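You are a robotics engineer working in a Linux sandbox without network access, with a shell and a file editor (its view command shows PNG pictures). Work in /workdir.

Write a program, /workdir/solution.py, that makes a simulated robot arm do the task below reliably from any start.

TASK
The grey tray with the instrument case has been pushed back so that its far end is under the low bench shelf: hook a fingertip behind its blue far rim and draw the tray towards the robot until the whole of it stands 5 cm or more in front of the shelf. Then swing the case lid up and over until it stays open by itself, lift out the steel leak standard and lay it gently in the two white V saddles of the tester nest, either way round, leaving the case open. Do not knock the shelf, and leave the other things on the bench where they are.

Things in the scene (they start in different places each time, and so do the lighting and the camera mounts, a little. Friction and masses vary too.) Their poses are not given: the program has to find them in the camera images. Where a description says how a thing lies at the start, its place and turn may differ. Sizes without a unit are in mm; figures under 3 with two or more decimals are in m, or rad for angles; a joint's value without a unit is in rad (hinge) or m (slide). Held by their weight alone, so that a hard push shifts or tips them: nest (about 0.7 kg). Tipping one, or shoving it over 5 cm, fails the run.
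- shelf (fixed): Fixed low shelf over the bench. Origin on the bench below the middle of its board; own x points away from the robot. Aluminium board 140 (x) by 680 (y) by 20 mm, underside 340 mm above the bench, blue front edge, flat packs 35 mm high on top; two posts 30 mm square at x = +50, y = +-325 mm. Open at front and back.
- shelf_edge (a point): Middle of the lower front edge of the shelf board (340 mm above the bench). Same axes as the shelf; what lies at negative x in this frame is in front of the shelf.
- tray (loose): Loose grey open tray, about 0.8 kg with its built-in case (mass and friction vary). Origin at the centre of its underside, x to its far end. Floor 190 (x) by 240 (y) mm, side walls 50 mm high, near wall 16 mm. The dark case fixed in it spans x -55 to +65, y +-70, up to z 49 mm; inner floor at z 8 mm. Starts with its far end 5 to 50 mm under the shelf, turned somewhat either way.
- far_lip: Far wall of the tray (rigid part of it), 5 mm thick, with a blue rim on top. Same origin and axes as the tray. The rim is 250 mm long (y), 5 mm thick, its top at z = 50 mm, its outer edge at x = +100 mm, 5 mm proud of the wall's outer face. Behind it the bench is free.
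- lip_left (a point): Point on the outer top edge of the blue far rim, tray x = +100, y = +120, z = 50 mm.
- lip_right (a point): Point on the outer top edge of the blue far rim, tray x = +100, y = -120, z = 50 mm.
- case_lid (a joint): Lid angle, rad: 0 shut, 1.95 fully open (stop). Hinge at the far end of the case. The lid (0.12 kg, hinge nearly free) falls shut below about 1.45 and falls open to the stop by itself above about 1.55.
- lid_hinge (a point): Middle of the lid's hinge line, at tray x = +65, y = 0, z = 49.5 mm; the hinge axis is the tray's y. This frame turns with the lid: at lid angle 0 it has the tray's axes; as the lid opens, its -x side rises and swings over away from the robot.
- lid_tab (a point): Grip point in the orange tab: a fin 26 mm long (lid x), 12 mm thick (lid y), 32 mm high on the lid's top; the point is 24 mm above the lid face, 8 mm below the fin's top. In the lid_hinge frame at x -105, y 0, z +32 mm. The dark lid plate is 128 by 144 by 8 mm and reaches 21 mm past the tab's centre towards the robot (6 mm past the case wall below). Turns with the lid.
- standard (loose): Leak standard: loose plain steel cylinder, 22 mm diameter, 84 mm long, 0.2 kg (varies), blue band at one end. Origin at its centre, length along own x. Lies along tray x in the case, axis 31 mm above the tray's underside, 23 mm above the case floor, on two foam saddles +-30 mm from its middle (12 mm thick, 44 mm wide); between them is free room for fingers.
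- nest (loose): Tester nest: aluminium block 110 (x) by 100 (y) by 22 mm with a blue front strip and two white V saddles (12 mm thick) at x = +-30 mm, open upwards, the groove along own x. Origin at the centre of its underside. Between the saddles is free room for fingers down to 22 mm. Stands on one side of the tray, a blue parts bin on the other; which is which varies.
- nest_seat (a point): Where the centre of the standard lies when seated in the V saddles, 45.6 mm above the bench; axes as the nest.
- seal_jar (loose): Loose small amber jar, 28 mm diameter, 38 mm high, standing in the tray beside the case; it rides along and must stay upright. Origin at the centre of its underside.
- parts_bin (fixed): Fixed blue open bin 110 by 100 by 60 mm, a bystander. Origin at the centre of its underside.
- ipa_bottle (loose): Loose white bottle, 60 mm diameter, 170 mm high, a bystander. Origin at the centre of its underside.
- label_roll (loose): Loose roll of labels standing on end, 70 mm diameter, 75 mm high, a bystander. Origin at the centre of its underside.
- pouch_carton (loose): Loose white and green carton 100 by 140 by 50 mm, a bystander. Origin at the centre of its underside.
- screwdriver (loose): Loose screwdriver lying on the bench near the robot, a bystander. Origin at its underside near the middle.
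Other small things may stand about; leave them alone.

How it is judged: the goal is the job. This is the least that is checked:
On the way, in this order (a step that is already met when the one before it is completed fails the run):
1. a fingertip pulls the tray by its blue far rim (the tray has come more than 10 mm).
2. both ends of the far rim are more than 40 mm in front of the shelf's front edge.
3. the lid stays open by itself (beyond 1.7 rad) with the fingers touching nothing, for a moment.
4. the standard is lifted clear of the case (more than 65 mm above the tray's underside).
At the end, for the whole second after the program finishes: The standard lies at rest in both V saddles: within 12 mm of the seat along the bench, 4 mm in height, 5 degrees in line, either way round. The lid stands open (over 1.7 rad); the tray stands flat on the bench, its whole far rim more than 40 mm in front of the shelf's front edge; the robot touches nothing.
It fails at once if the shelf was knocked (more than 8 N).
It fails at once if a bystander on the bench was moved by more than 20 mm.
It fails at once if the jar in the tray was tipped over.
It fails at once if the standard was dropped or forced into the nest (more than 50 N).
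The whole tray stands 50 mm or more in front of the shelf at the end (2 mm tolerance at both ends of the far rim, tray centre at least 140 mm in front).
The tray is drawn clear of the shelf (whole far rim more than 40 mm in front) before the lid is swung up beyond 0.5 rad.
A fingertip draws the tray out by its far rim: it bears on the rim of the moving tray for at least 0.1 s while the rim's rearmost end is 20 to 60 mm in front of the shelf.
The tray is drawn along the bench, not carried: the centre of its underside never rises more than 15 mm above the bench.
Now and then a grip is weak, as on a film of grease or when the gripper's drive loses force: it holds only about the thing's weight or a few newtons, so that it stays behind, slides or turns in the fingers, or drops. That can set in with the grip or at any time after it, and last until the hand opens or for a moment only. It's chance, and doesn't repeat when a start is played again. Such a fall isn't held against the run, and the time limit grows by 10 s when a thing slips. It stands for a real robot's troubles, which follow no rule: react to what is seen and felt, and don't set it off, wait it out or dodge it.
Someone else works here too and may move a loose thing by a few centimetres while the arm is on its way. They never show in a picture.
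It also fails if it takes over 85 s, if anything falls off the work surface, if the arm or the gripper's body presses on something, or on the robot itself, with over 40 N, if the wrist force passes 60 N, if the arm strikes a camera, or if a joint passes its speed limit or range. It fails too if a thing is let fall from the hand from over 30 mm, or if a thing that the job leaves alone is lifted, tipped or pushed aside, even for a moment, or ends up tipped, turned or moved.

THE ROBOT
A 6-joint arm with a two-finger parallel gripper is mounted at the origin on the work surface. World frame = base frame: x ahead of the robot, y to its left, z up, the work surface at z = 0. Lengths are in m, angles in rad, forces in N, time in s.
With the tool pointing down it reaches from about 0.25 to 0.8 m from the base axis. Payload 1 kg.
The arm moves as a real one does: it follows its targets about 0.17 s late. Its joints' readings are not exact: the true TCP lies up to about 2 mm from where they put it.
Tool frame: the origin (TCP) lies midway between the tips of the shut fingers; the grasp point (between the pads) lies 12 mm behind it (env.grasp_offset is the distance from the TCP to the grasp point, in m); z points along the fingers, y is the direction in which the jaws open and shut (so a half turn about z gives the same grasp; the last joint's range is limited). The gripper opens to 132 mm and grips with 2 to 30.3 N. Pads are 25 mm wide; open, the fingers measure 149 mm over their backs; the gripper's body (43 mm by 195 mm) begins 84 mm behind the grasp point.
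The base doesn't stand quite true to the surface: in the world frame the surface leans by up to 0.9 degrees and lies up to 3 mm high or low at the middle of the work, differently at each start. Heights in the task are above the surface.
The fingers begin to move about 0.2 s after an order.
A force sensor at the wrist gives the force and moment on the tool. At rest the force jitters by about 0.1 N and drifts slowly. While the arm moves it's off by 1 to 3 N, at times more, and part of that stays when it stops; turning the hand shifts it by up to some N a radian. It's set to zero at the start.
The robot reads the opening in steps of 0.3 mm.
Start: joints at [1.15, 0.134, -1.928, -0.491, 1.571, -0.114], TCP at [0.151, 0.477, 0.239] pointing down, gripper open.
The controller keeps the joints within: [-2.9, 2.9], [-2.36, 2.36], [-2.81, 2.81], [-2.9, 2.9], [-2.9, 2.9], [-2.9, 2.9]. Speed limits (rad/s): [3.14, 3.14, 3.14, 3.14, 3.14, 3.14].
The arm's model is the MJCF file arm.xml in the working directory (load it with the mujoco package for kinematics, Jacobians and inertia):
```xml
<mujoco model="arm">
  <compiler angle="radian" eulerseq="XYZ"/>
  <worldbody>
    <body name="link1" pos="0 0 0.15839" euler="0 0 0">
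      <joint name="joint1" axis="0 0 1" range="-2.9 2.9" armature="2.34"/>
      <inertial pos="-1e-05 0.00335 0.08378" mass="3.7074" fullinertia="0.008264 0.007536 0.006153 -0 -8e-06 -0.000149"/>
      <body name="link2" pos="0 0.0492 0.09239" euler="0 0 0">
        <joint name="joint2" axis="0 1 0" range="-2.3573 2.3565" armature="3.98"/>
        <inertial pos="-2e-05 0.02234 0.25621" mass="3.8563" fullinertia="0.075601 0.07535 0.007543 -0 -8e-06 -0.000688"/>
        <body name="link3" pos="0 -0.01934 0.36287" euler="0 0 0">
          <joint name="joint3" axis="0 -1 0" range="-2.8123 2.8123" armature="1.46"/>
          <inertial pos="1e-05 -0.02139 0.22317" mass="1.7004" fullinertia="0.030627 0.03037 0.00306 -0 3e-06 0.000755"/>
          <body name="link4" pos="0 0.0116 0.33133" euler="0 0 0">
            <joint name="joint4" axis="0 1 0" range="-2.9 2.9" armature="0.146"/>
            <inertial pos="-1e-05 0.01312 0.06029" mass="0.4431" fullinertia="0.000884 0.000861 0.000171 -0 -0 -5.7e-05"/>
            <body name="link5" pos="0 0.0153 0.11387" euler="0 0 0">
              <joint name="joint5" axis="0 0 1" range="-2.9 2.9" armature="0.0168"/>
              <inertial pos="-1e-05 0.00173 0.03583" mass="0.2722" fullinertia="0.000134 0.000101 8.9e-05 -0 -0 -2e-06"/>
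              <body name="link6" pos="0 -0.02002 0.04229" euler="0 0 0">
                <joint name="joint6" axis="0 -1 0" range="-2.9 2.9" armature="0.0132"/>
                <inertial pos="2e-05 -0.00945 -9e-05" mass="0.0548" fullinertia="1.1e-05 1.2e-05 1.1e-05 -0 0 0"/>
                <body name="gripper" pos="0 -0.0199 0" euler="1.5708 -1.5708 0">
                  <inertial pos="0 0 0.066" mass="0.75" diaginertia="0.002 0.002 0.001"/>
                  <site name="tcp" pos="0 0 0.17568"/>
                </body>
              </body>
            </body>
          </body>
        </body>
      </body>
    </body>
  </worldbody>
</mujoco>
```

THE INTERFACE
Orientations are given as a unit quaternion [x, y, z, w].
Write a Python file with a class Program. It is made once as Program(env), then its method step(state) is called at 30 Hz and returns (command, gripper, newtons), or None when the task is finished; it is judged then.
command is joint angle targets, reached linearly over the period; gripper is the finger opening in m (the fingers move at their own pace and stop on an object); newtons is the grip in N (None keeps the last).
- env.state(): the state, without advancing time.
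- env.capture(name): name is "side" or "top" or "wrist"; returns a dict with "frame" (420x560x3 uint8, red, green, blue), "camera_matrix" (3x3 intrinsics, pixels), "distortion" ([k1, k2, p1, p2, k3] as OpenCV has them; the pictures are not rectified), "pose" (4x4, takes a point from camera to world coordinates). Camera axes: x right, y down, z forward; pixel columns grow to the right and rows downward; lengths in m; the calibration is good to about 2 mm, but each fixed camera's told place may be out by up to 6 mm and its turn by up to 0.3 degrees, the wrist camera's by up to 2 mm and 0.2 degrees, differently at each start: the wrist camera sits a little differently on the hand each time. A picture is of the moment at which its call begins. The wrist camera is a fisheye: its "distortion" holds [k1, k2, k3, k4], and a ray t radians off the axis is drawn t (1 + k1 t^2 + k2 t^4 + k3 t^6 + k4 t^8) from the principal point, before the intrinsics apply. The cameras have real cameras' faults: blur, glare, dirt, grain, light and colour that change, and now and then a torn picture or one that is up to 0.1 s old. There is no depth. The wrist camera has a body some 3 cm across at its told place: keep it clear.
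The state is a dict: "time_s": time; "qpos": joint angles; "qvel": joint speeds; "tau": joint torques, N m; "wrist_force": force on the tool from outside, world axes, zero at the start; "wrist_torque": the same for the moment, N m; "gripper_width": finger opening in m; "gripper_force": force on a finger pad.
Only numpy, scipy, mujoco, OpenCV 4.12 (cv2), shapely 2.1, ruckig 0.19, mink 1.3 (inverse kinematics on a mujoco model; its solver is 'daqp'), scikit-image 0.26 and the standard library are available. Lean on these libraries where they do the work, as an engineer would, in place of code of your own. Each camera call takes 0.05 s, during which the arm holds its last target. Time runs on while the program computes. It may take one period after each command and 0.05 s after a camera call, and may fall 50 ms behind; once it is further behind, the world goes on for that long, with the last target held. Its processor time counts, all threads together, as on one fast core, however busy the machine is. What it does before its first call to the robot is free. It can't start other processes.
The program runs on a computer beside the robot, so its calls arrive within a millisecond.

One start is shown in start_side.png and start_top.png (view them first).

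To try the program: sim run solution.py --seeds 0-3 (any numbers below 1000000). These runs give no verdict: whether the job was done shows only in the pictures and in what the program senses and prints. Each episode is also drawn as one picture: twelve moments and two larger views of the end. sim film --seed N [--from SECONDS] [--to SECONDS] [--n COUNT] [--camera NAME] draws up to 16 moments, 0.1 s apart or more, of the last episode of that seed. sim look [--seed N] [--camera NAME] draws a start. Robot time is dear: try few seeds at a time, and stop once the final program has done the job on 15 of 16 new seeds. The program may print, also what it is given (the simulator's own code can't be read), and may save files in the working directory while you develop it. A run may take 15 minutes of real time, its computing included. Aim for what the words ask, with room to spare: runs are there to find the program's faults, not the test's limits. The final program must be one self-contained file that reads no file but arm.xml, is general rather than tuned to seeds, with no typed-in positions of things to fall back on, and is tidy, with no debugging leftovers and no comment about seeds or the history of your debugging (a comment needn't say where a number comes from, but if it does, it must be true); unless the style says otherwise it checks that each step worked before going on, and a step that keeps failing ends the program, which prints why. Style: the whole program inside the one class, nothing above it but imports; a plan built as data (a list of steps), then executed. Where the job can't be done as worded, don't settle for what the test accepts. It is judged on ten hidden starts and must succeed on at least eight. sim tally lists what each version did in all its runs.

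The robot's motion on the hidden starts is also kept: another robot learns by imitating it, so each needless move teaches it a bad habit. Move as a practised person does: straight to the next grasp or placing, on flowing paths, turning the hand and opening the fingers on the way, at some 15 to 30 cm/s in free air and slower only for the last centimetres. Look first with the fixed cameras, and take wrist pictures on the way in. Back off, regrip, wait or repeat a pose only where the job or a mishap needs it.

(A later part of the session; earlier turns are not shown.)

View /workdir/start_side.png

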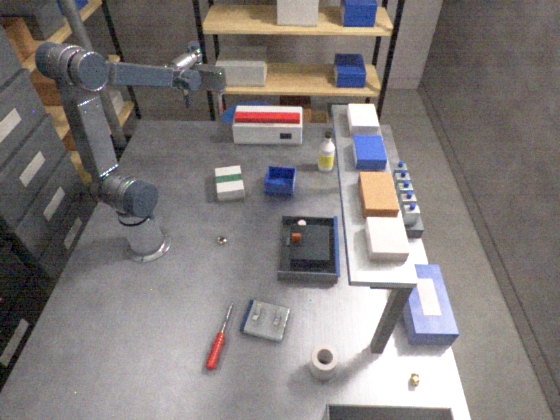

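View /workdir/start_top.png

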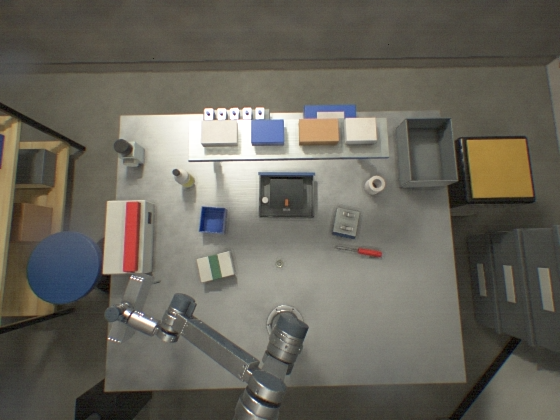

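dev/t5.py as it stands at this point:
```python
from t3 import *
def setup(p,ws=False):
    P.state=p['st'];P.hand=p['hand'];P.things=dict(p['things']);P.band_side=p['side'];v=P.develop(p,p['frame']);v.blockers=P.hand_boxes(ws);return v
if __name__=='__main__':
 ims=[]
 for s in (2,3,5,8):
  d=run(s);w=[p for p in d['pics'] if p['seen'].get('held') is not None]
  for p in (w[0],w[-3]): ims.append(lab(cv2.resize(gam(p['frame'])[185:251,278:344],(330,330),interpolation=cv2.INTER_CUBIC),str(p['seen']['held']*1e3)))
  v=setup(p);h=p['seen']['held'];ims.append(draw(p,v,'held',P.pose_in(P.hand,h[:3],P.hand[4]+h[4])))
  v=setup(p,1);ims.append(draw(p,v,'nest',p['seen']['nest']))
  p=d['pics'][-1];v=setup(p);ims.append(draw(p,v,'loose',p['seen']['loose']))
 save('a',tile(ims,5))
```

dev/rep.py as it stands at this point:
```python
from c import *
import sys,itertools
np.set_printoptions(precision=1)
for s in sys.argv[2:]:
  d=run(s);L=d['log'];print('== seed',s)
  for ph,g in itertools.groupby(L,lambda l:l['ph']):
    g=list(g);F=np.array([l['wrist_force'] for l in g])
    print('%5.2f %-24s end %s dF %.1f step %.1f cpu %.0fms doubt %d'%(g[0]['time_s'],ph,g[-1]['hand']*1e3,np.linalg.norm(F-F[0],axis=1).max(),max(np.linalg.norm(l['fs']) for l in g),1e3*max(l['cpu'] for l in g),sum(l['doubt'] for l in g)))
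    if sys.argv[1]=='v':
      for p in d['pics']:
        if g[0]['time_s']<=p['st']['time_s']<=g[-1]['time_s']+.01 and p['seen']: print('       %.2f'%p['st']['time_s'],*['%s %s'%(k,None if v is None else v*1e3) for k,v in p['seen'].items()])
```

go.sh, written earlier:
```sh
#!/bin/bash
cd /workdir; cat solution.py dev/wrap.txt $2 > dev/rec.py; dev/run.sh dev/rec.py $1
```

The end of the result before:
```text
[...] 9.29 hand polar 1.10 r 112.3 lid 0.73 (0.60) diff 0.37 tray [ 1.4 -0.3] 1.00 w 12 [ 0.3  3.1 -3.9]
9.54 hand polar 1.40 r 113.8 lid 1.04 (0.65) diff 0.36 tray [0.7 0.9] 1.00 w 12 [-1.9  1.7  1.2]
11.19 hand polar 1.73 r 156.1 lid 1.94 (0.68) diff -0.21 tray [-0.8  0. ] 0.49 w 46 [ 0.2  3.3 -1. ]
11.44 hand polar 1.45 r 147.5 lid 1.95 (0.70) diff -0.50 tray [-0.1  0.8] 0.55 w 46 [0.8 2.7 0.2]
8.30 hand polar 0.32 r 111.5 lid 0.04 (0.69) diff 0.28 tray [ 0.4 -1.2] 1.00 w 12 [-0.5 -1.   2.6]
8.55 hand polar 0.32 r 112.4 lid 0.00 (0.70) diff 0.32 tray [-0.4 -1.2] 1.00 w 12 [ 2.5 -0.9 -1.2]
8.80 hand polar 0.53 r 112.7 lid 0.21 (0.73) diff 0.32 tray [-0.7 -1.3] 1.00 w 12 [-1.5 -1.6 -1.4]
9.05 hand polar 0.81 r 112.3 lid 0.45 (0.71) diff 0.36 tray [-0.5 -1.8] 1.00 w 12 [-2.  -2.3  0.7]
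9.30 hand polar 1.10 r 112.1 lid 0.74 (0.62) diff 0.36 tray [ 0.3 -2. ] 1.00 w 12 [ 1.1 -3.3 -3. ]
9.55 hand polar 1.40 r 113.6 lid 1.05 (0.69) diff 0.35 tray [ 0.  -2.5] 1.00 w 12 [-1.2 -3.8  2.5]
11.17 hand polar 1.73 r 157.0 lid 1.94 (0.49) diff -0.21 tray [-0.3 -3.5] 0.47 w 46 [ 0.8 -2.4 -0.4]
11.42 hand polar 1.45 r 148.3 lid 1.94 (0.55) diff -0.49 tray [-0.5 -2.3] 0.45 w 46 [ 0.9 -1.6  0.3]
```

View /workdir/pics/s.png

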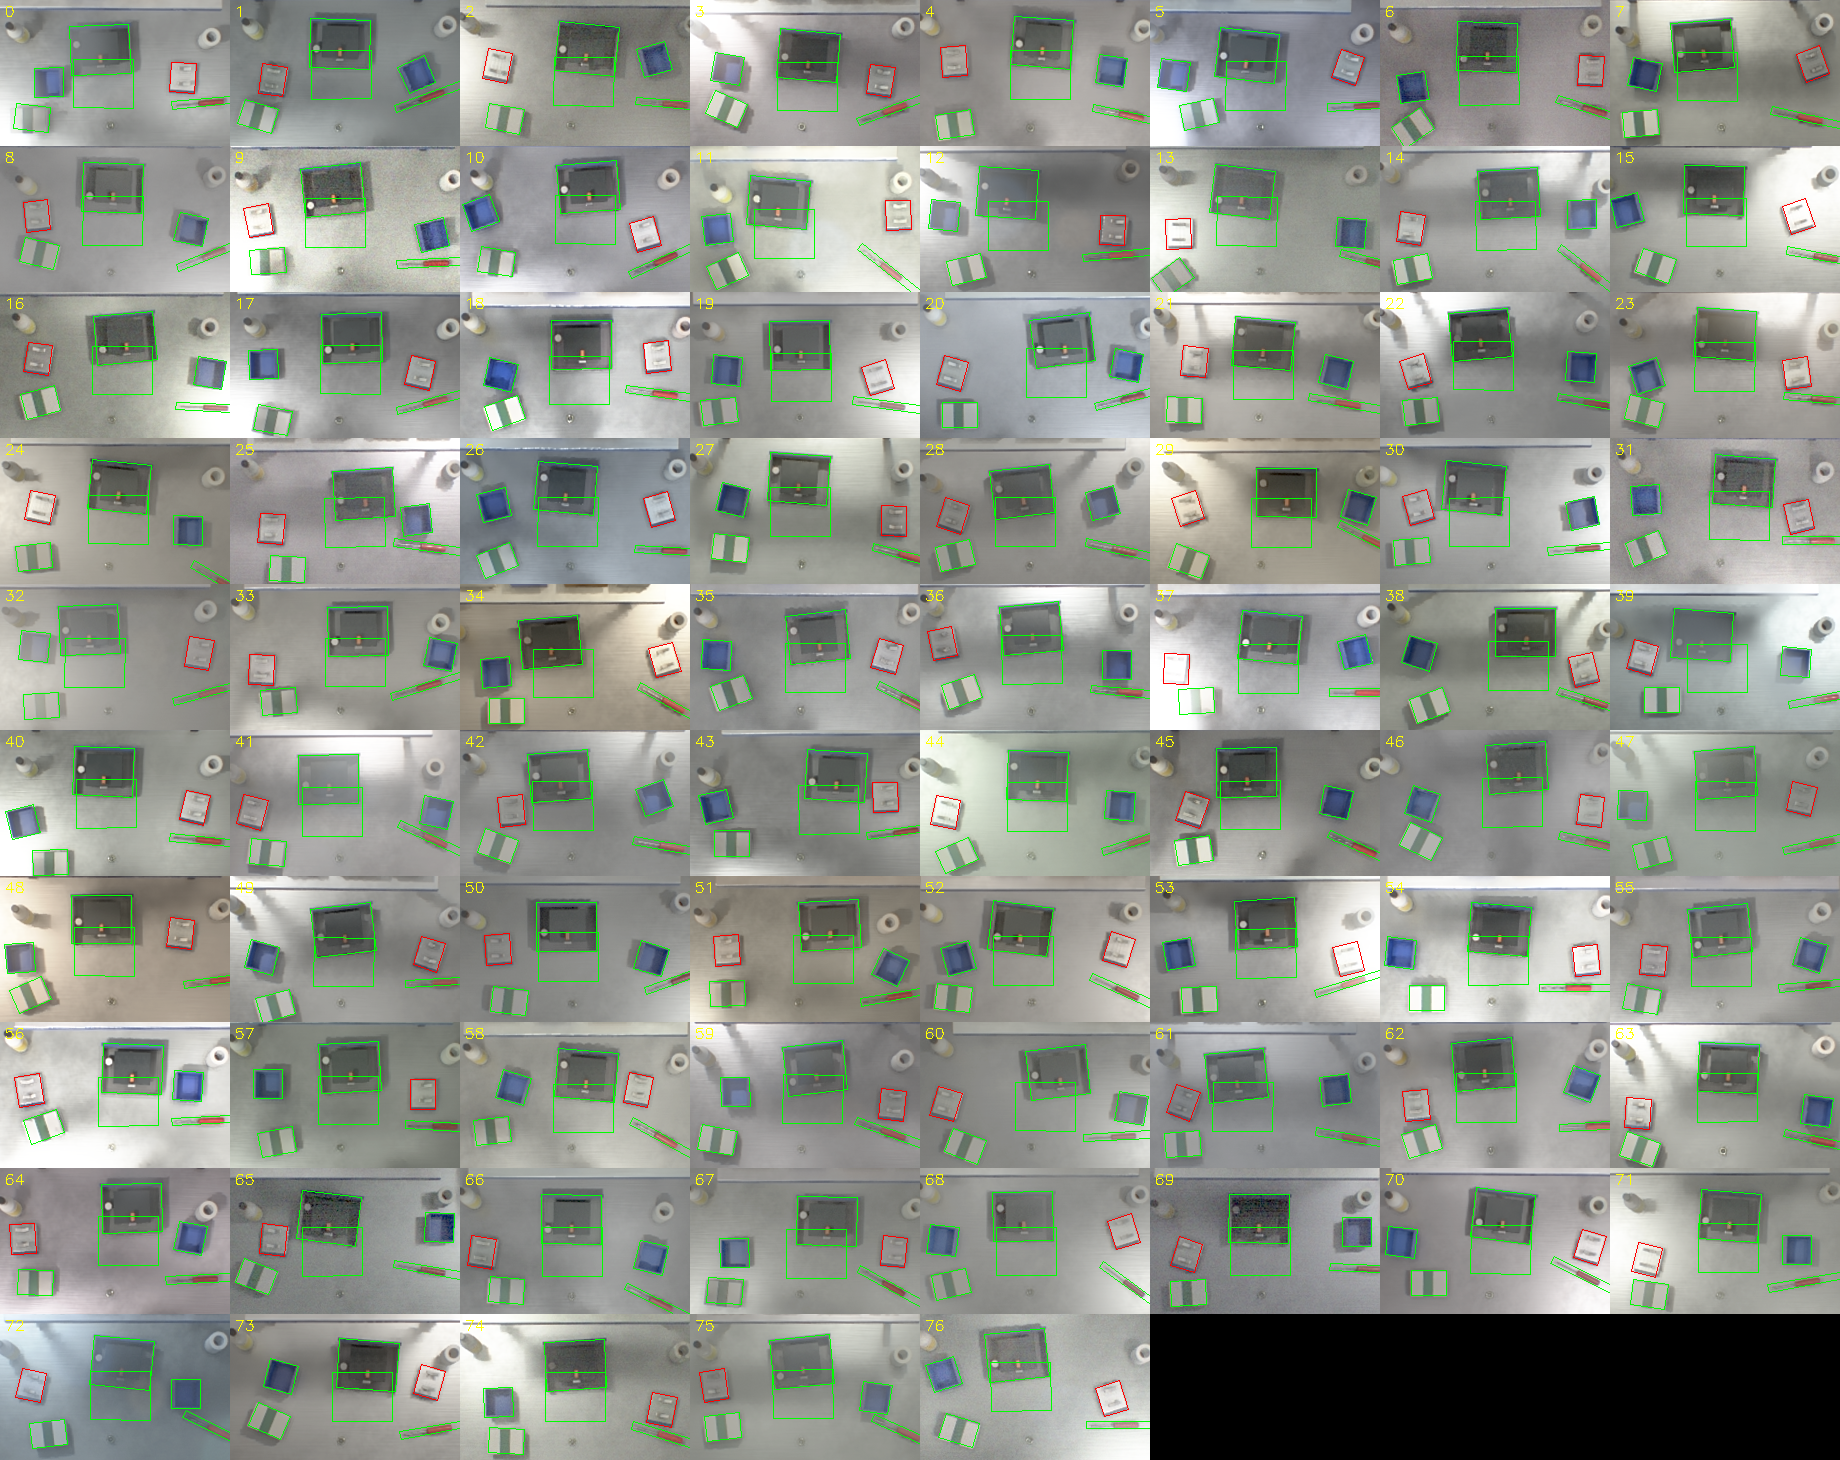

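```bash
cd /workdir/dev; cat > t12.py <<'E'
from t5 import *
for s in (1000,1007,39):
    d=run(s);S=d['things']['shelf'];T=d['things']['tray'];o={}
    for n,pt,r in (('camera',(.0815,.022,.143),.017),('wristtop',(0,0,.222),.028),('body',(.022,0,.164),0)):
        def dist(l):
            p=P.to_local(S,P.to_world(l['hand'],pt))-[0,0,T[2]];return np.hypot(max(-p[0],0),max(.34-p[2],p[2]-.36,0))-r
        l=min(d['log'],key=dist);o[n]='%.0f mm %s'%(dist(l)*1e3,l['ph'])
    print(s,o,'rim in front',-P.to_local(S,P.to_world(T,P.RIM_ENDS))[:,0]*1e3)
L=d['log'];t=np.array([l['time_s'] for l in L]);H=np.array([l['hand'][:3] for l in L]);g=np.arange(0,t[-1],.2);X=np.c_[[np.interp(g,t,H[:,i]) for i in range(3)]].T
print((np.linalg.norm(np.diff(X,axis=0),axis=1)*500).round().astype(int))
E
python t12.py; echo "    LID_RELEASE=1.56" > f3.txt; ./go.sh 1000 dev/f3.txt; python rep.py q 1000 | sed -n '/swing/,/grip_st/p'; awk 'length>120' ../solution.py
```

```text
1000 {'camera': '28 mm swing_lid', 'wristtop': '39 mm hook_rim', 'body': '82 mm hook_rim'} rim in front [102.  102.6]
1007 {'camera': '23 mm swing_lid', 'wristtop': '32 mm hook_rim', 'body': '80 mm hook_rim'} rim in front [97.2 99.5]
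39 {'camera': '25 mm swing_lid', 'wristtop': '34 mm hook_rim', 'body': '80 mm hook_rim'} rim in front [ 97.6 102.3]
[ 0  0  0  0 11 25 26 26 26 26 26 26 25 26 25 20 19 19 19 11  7  6  2  8 10 13 13 13 13  9  2 10 12 17 19 19 12  7  7  2  0  0  2 10 13 13 14 13 13 13  7  1  1
 13 12 15 17 16 19 13 13 10  7  7  4  0  0  0  9 13 10 16 19 19 19 19 19 19 14  8  6  3  1  1  0  0  7 13]
seed 1000: ran (22.82 s, 0.31 s of it while the program computed)
  peaks (forces smoothed over 0.04 s; joint_speed as a share of its limit): {'wrist_N': 7.71, 'joint_speed': 0.24}; upsets: ['nest was moved 30 mm at 1.6 s']
  printed:
    Could not swing the lid: the lid did not stay open. Trying again.
    Done: the standard lies in the nest.
seed 1000 drawn, picture: /workdir/pics/film_136_1000.png
1 run
 8.49 swing_lid                end [484.5   0.7 193.3   0.2 270.9] dF 5.4 step 6.0 cpu 12ms doubt 0
11.43 check_lid_open           end [444.4  -1.6 128.6  -3.2 261. ] dF 2.2 step 1.5 cpu 8ms doubt 0
12.34 recover_lid              end [504.4  -4.4 127.2   5.9 258.8] dF 2.0 step 1.5 cpu 46ms doubt 0
14.78 grip_standard            end [444.1  -1.7  39.1   8.1 258.4] dF 2.5 step 1.7 cpu 16ms doubt 0
```

```bash
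cd /workdir; md5sum solution.py; sim run solution.py --seeds 2000-2007 | sed 's/peaks (forces.*limit)://' | tee dev/final1.txt
```

```text
4c4d62cd3b1fc9edf20d2a358e04a921  solution.py
seed 2000: ran (19.64 s, 0.23 s of it while the program computed)
   {'wrist_N': 8.2, 'joint_speed': 0.25}; upsets: ['nest was moved 18 mm at 1.5 s']
  printed:
    Done: the standard lies in the nest.
seed 2001: ran (19.89 s, 0.23 s of it while the program computed)
   {'wrist_N': 5.59, 'joint_speed': 0.27}
  printed:
    Done: the standard lies in the nest.
seed 2002: ran (20.1 s, 0.23 s of it while the program computed)
   {'wrist_N': 5.28, 'joint_speed': 0.27}
  printed:
    Done: the standard lies in the nest.
seed 2003: ran (19.75 s, 0.23 s of it while the program computed)
   {'wrist_N': 5.87, 'joint_speed': 0.27}
  printed:
    Done: the standard lies in the nest.
seed 2004: ran (20.17 s, 0.23 s of it while the program computed)
   {'wrist_N': 5.82, 'joint_speed': 0.28}; upsets: ['nest was moved 35 mm at 1.7 s']
  printed:
    Done: the standard lies in the nest.
seed 2005: ran (19.38 s, 0.25 s of it while the program computed)
   {'wrist_N': 6.53, 'joint_speed': 0.26}; upsets: ['nest was moved 27 mm at 14.9 s']
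  printed:
    Done: the standard lies in the nest.
seed 2006: ran (19.53 s, 0.23 s of it while the program computed)
   {'wrist_N': 5.31, 'joint_speed': 0.25}; upsets: ['nest was moved 24 mm at 14.8 s']
  printed:
    Done: the standard lies in the nest.
seed 2007: ran (19.81 s, 0.24 s of it while the program computed)
   {'wrist_N': 6.84, 'joint_speed': 0.29}; upsets: ['nest was moved 34 mm at 1.8 s']
  printed:
    Done: the standard lies in the nest.
seed 2000 drawn, picture: /workdir/pics/film_144_2000.png
seed 2001 drawn, picture: /workdir/pics/film_144_2001.png
seed 2002 drawn, picture: /workdir/pics/film_144_2002.png
seed 2003 drawn, picture: /workdir/pics/film_144_2003.png
seed 2004 drawn, picture: /workdir/pics/film_144_2004.png
seed 2005 drawn, picture: /workdir/pics/film_144_2005.png
seed 2006 drawn, picture: /workdir/pics/film_144_2006.png
seed 2007 drawn, picture: /workdir/pics/film_144_2007.png
8 run
```

```bash
cd /workdir; sim run solution.py --seeds 2008-2015 | sed 's/peaks (forces.*limit)://' | grep -v drawn; python - <<'E'
import cv2,glob,numpy as np
for k in (0,1):
    ims=[]
    for s in range(2000+8*k,2008+8*k):
        im=cv2.imread(glob.glob(f'pics/film_*_{s}.png')[0])
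        w=im[780:1000,0:600];t=cv2.resize(im[800:1020,750:1050],(300,220))
        a=np.hstack([im[0:225,0:300],im[450:675,900:1200],cv2.resize(im[865:945,260:366],(300,225),interpolation=cv2.INTER_CUBIC)])
        o=np.vstack([np.hstack([w,t]),a]);cv2.putText(o,str(s),(5,25),0,.8,(0,255,255),2);ims.append(o)
    cv2.imwrite(f'pics/end{k}.png',np.vstack([np.hstack(ims[i:i+2]) for i in range(0,8,2)]))
E
```

View /workdir/pics/end0.png

View /workdir/pics/end1.png

```text
seed 2008: ran (19.81 s, 0.24 s of it while the program computed)
   {'wrist_N': 6.07, 'joint_speed': 0.29}
  printed:
    Done: the standard lies in the nest.
seed 2009: ran (19.74 s, 0.26 s of it while the program computed)
   {'wrist_N': 7.99, 'joint_speed': 0.28}; upsets: ['nest was moved 31 mm at 1.6 s']
  printed:
    Done: the standard lies in the nest.
seed 2010: ran (19.76 s, 0.24 s of it while the program computed)
   {'wrist_N': 6.46, 'joint_speed': 0.28}
  printed:
    Done: the standard lies in the nest.
seed 2011: ran (19.53 s, 0.25 s of it while the program computed)
   {'wrist_N': 6.53, 'joint_speed': 0.27}; upsets: ['nest was moved 30 mm at 14.8 s']
  printed:
    Done: the standard lies in the nest.
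seed 2012: ran (19.33 s, 0.27 s of it while the program computed)
   {'wrist_N': 7.71, 'joint_speed': 0.27}
  printed:
    Done: the standard lies in the nest.
seed 2013: ran (19.67 s, 0.26 s of it while the program computed)
   {'wrist_N': 6.09, 'joint_speed': 0.3}; upsets: ['nest was moved 24 mm at 14.8 s']
  printed:
    Done: the standard lies in the nest.
seed 2014: ran (19.02 s, 0.26 s of it while the program computed)
   {'wrist_N': 6.16, 'joint_speed': 0.25}; upsets: ['nest was moved 28 mm at 1.7 s']
  printed:
    Done: the standard lies in the nest.
seed 2015: ran (19.5 s, 0.25 s of it while the program computed)
   {'wrist_N': 5.91, 'joint_speed': 0.25}; upsets: ['nest was moved 31 mm at 12.6 s']
  printed:
    Done: the standard lies in the nest.
8 run
```

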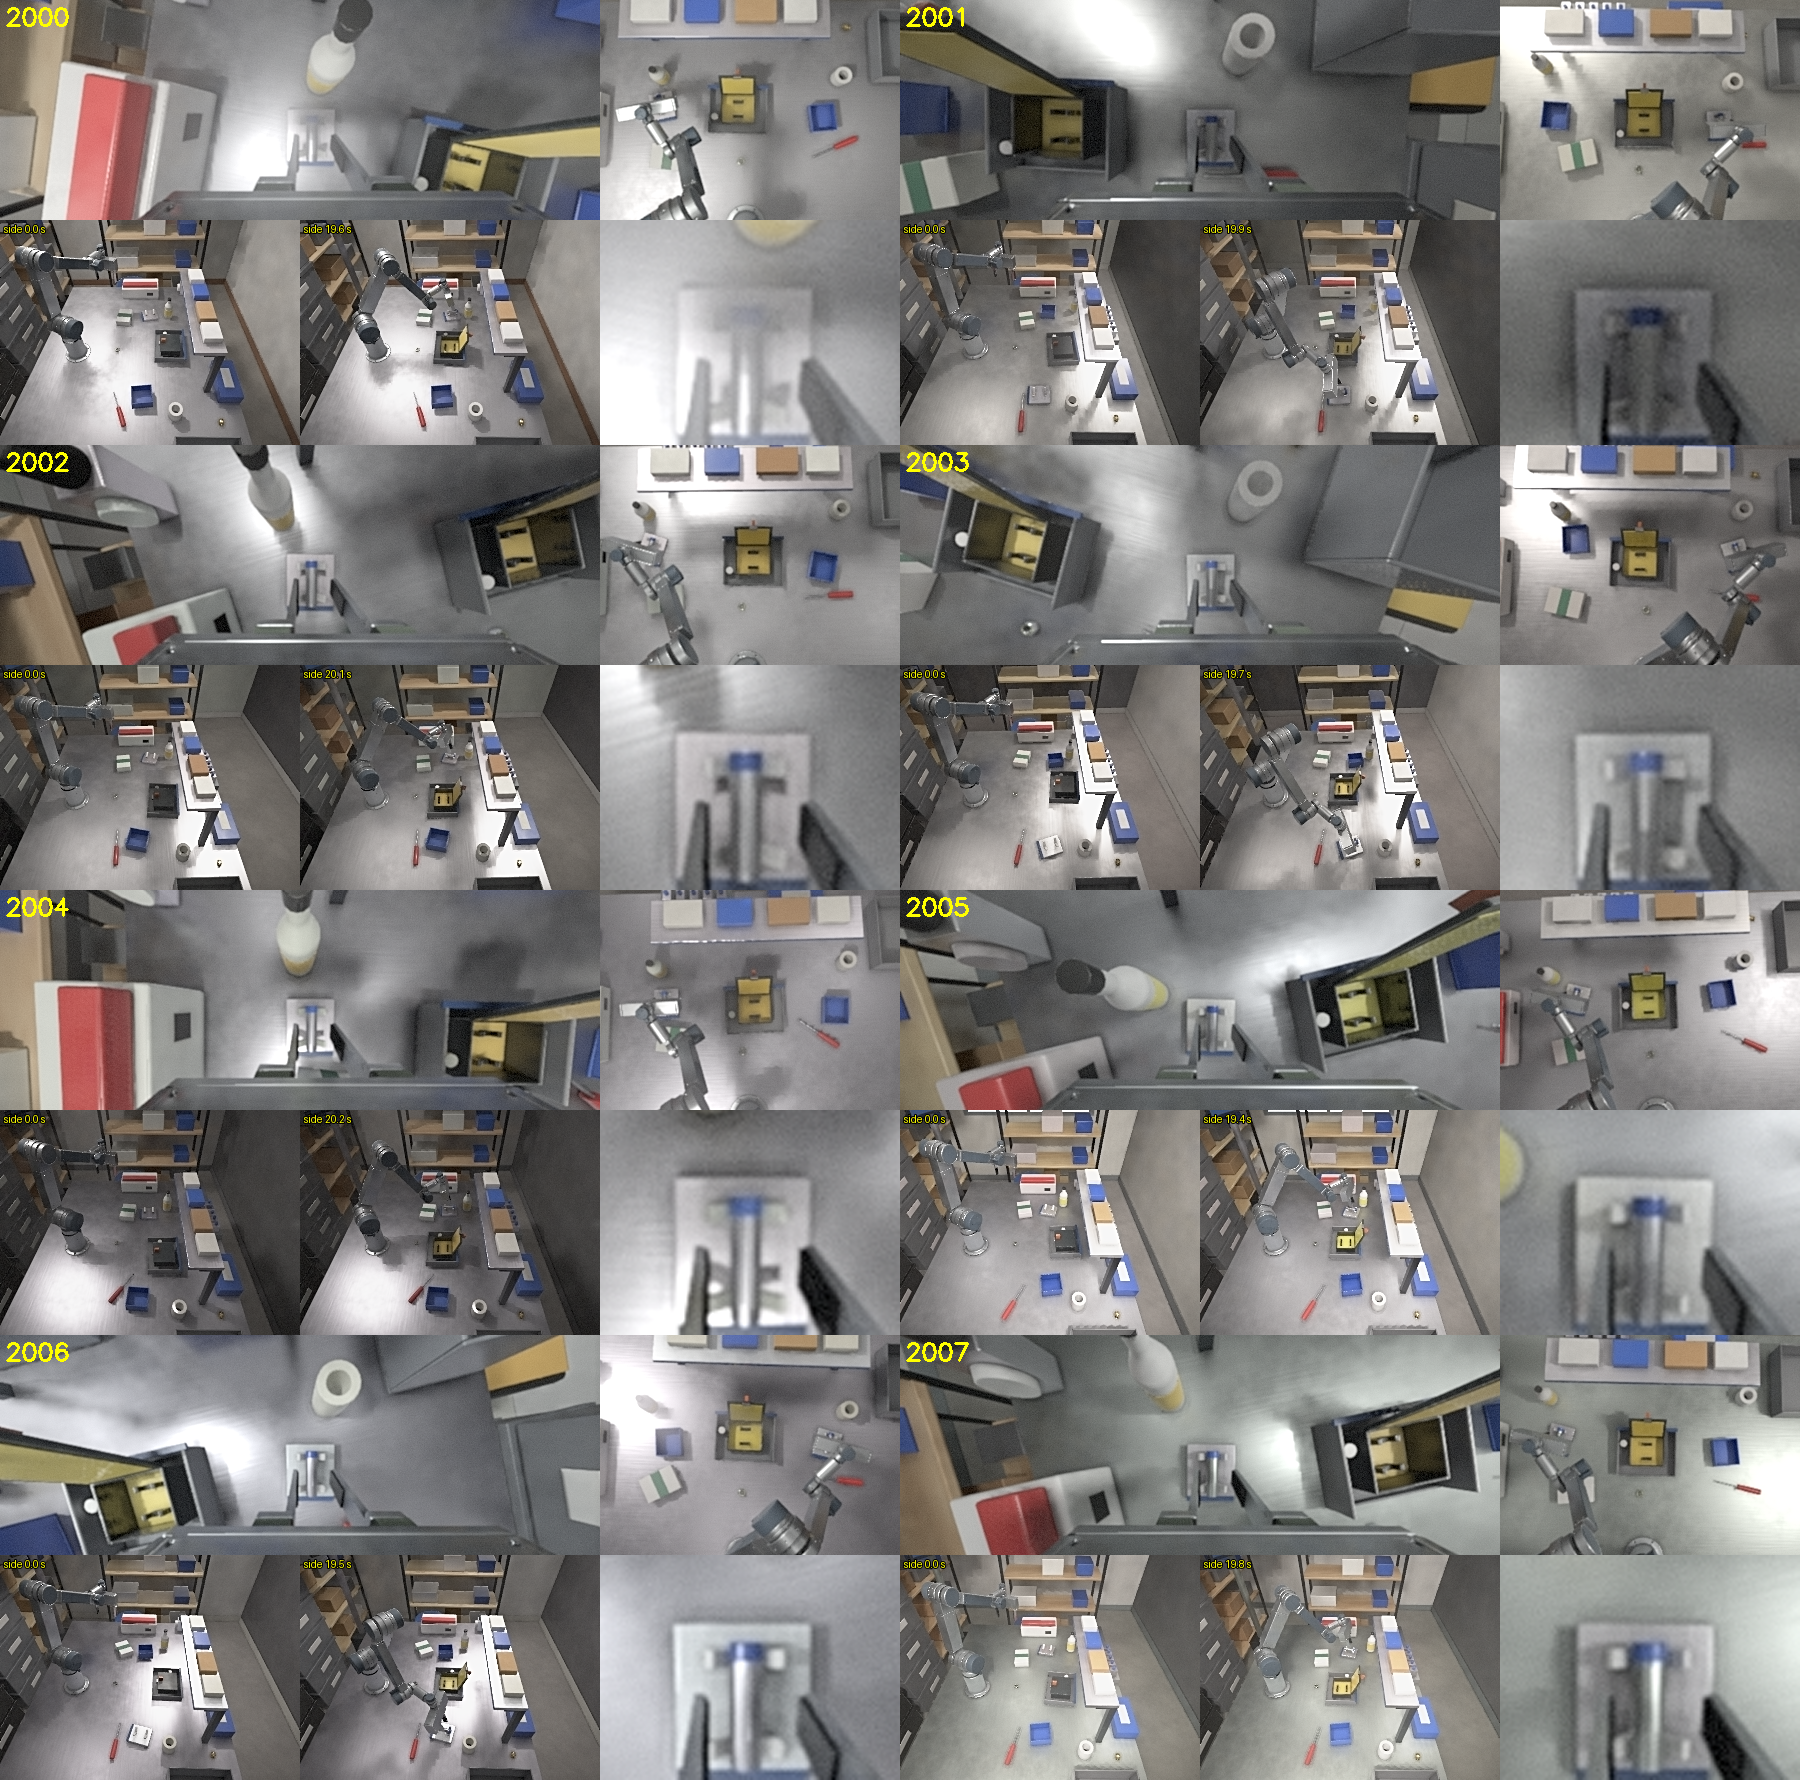

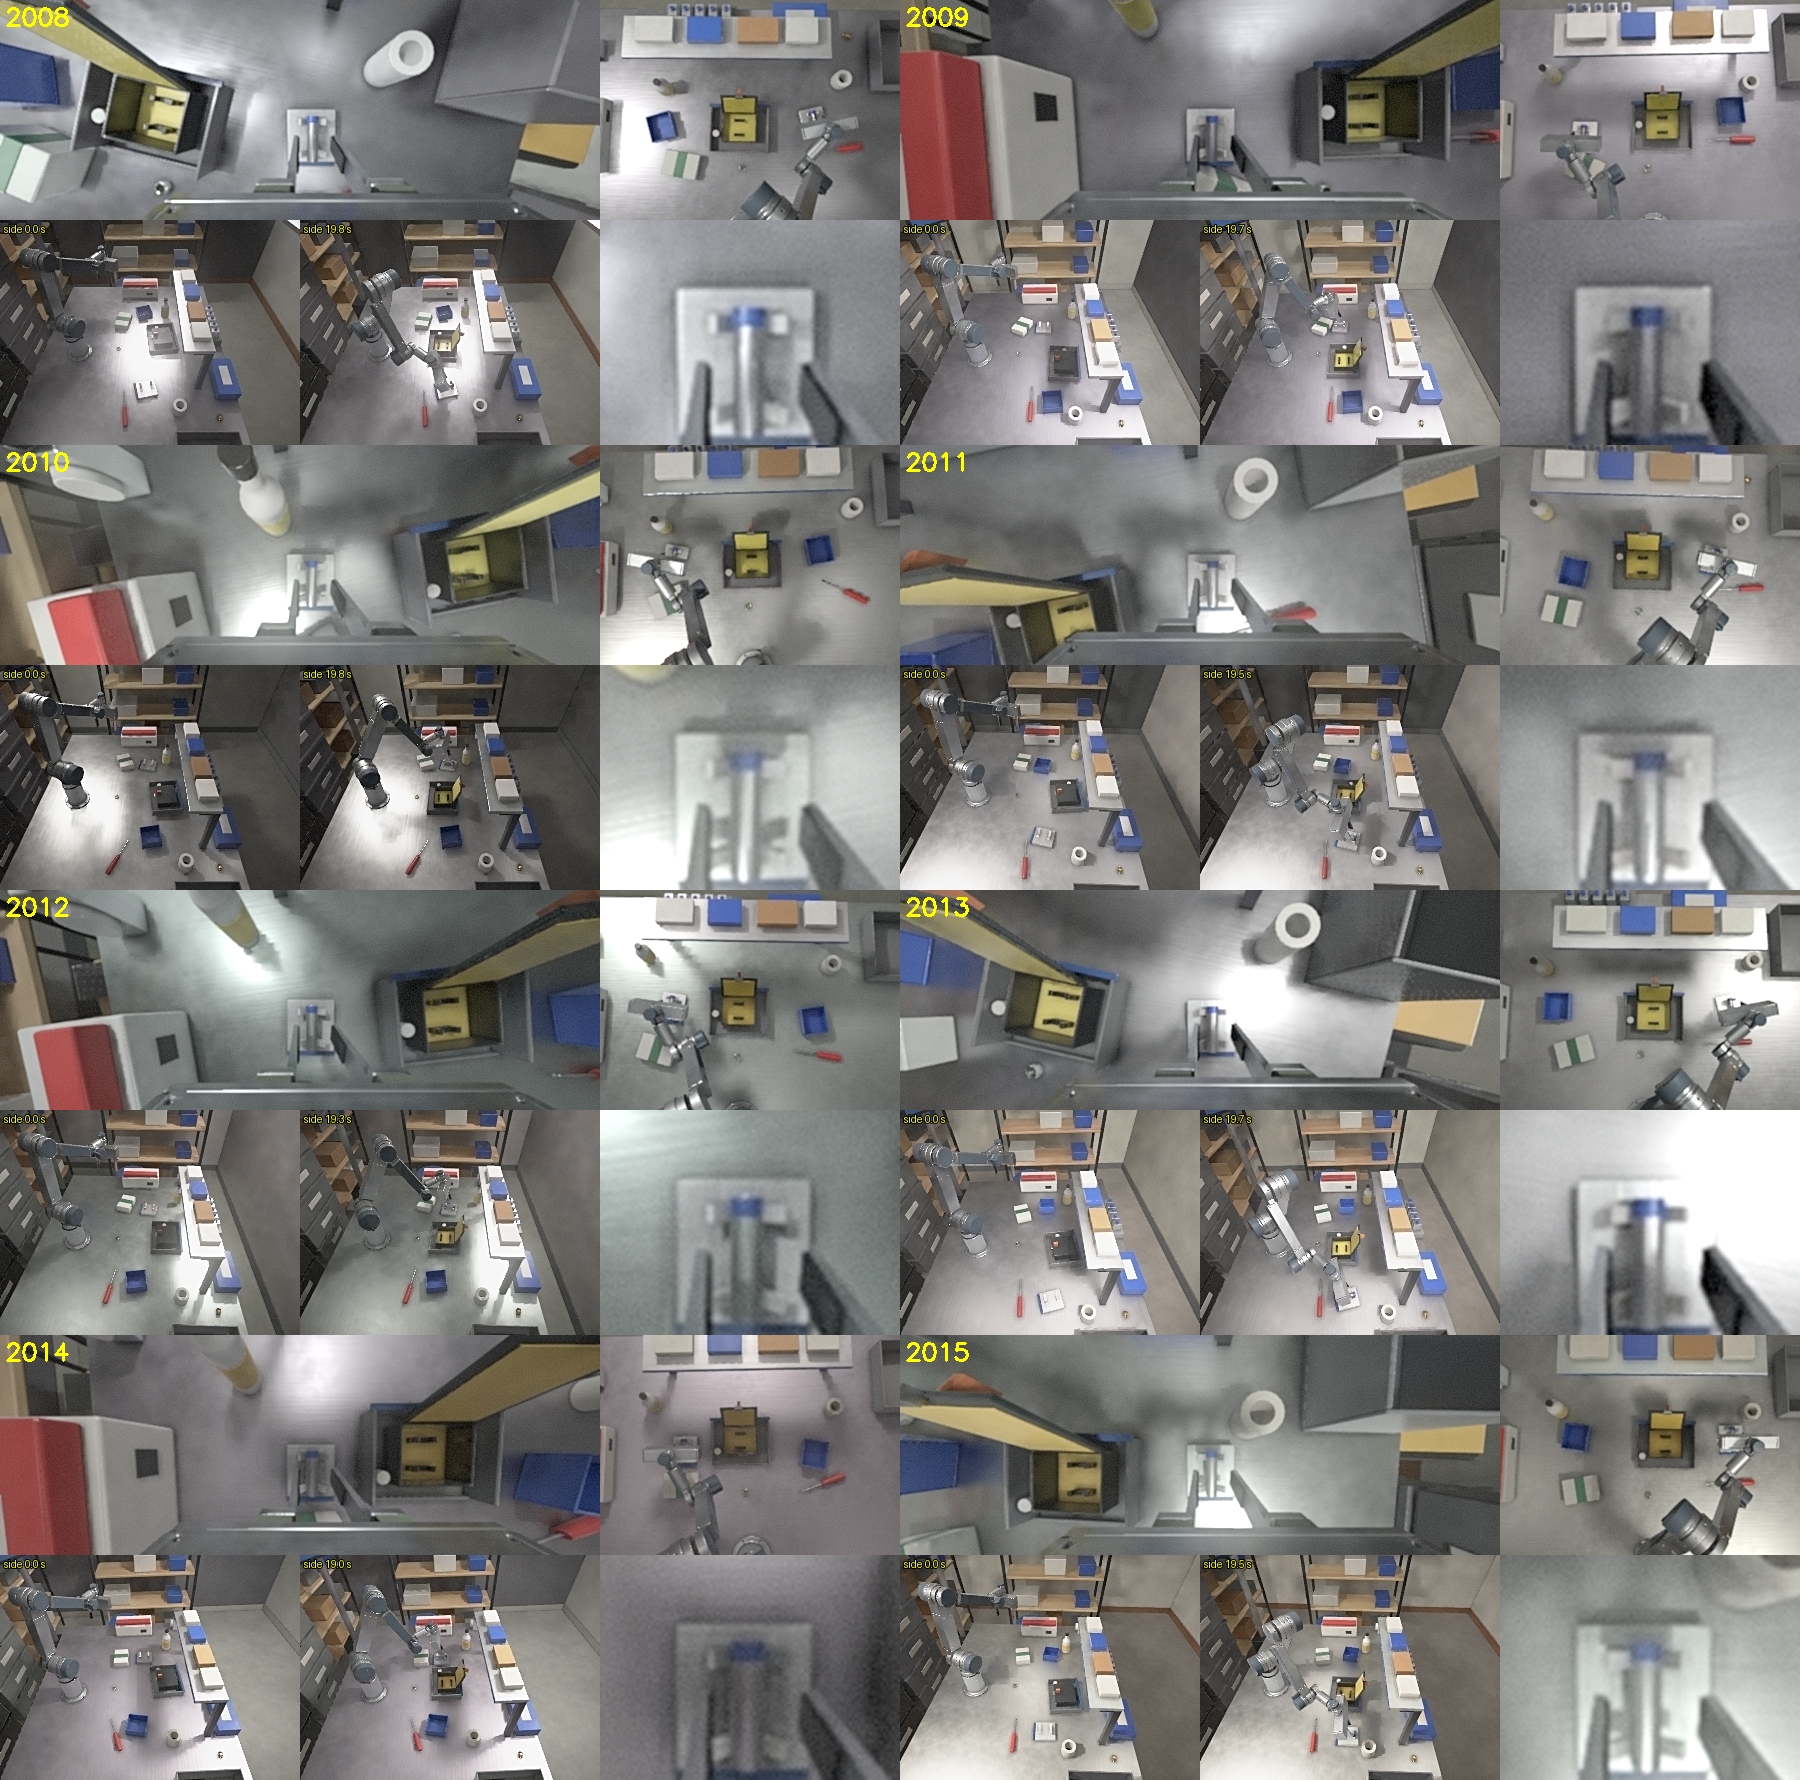

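```bash
cd /workdir && md5sum solution.py && sim tally | tail -60
```

```text
4c4d62cd3b1fc9edf20d2a358e04a921  solution.py
versions 1-22: 115 runs
version 23, dev/rec.py: 1 runs, on seeds 16; peak wrist force 7 N, highest fall 27 mm, largest shift of a thing to be left alone 0 mm
version 24, dev/rec.py: 1 runs, on seeds 16; peak wrist force 52 N, highest fall 36 mm, largest shift of a thing to be left alone 0 mm
version 25, dev/rec.py: 1 runs, on seeds 18; peak wrist force 7 N, highest fall 0 mm, largest shift of a thing to be left alone 0 mm
version 26, dev/rec.py: 1 runs, on seeds 16; peak wrist force 14 N, highest fall 35 mm, largest shift of a thing to be left alone 0 mm
version 27, dev/rec.py: 1 runs, on seeds 20; peak wrist force 7 N, highest fall 62 mm, largest shift of a thing to be left alone 0 mm
version 28, solution.py: 8 runs, on seeds 1000-1007; peak wrist force 74 N, highest fall 0 mm, largest shift of a thing to be left alone 0 mm
version 29, dev/rec.py: 2 runs, on seeds 1000,1007; peak wrist force 75 N, highest fall 0 mm, largest shift of a thing to be left alone 0 mm
version 30, dev/rec.py: 1 runs, on seeds 1000; peak wrist force 8 N, highest fall 0 mm, largest shift of a thing to be left alone 0 mm
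version 31, dev/rec.py: 1 runs, on seeds 1000; peak wrist force 8 N, highest fall 0 mm, largest shift of a thing to be left alone 0 mm
version 32, dev/rec.py: 3 runs, on seeds 39,1000,1007; peak wrist force 6 N, highest fall 0 mm, largest shift of a thing to be left alone 0 mm
version 33, dev/rec.py: 1 runs, on seeds 1000; peak wrist force 8 N, highest fall 0 mm, largest shift of a thing to be left alone 0 mm
version 34, solution.py as it stands: 16 runs, on seeds 2000-2015; peak wrist force 8 N, highest fall 0 mm, largest shift of a thing to be left alone 0 mm
```

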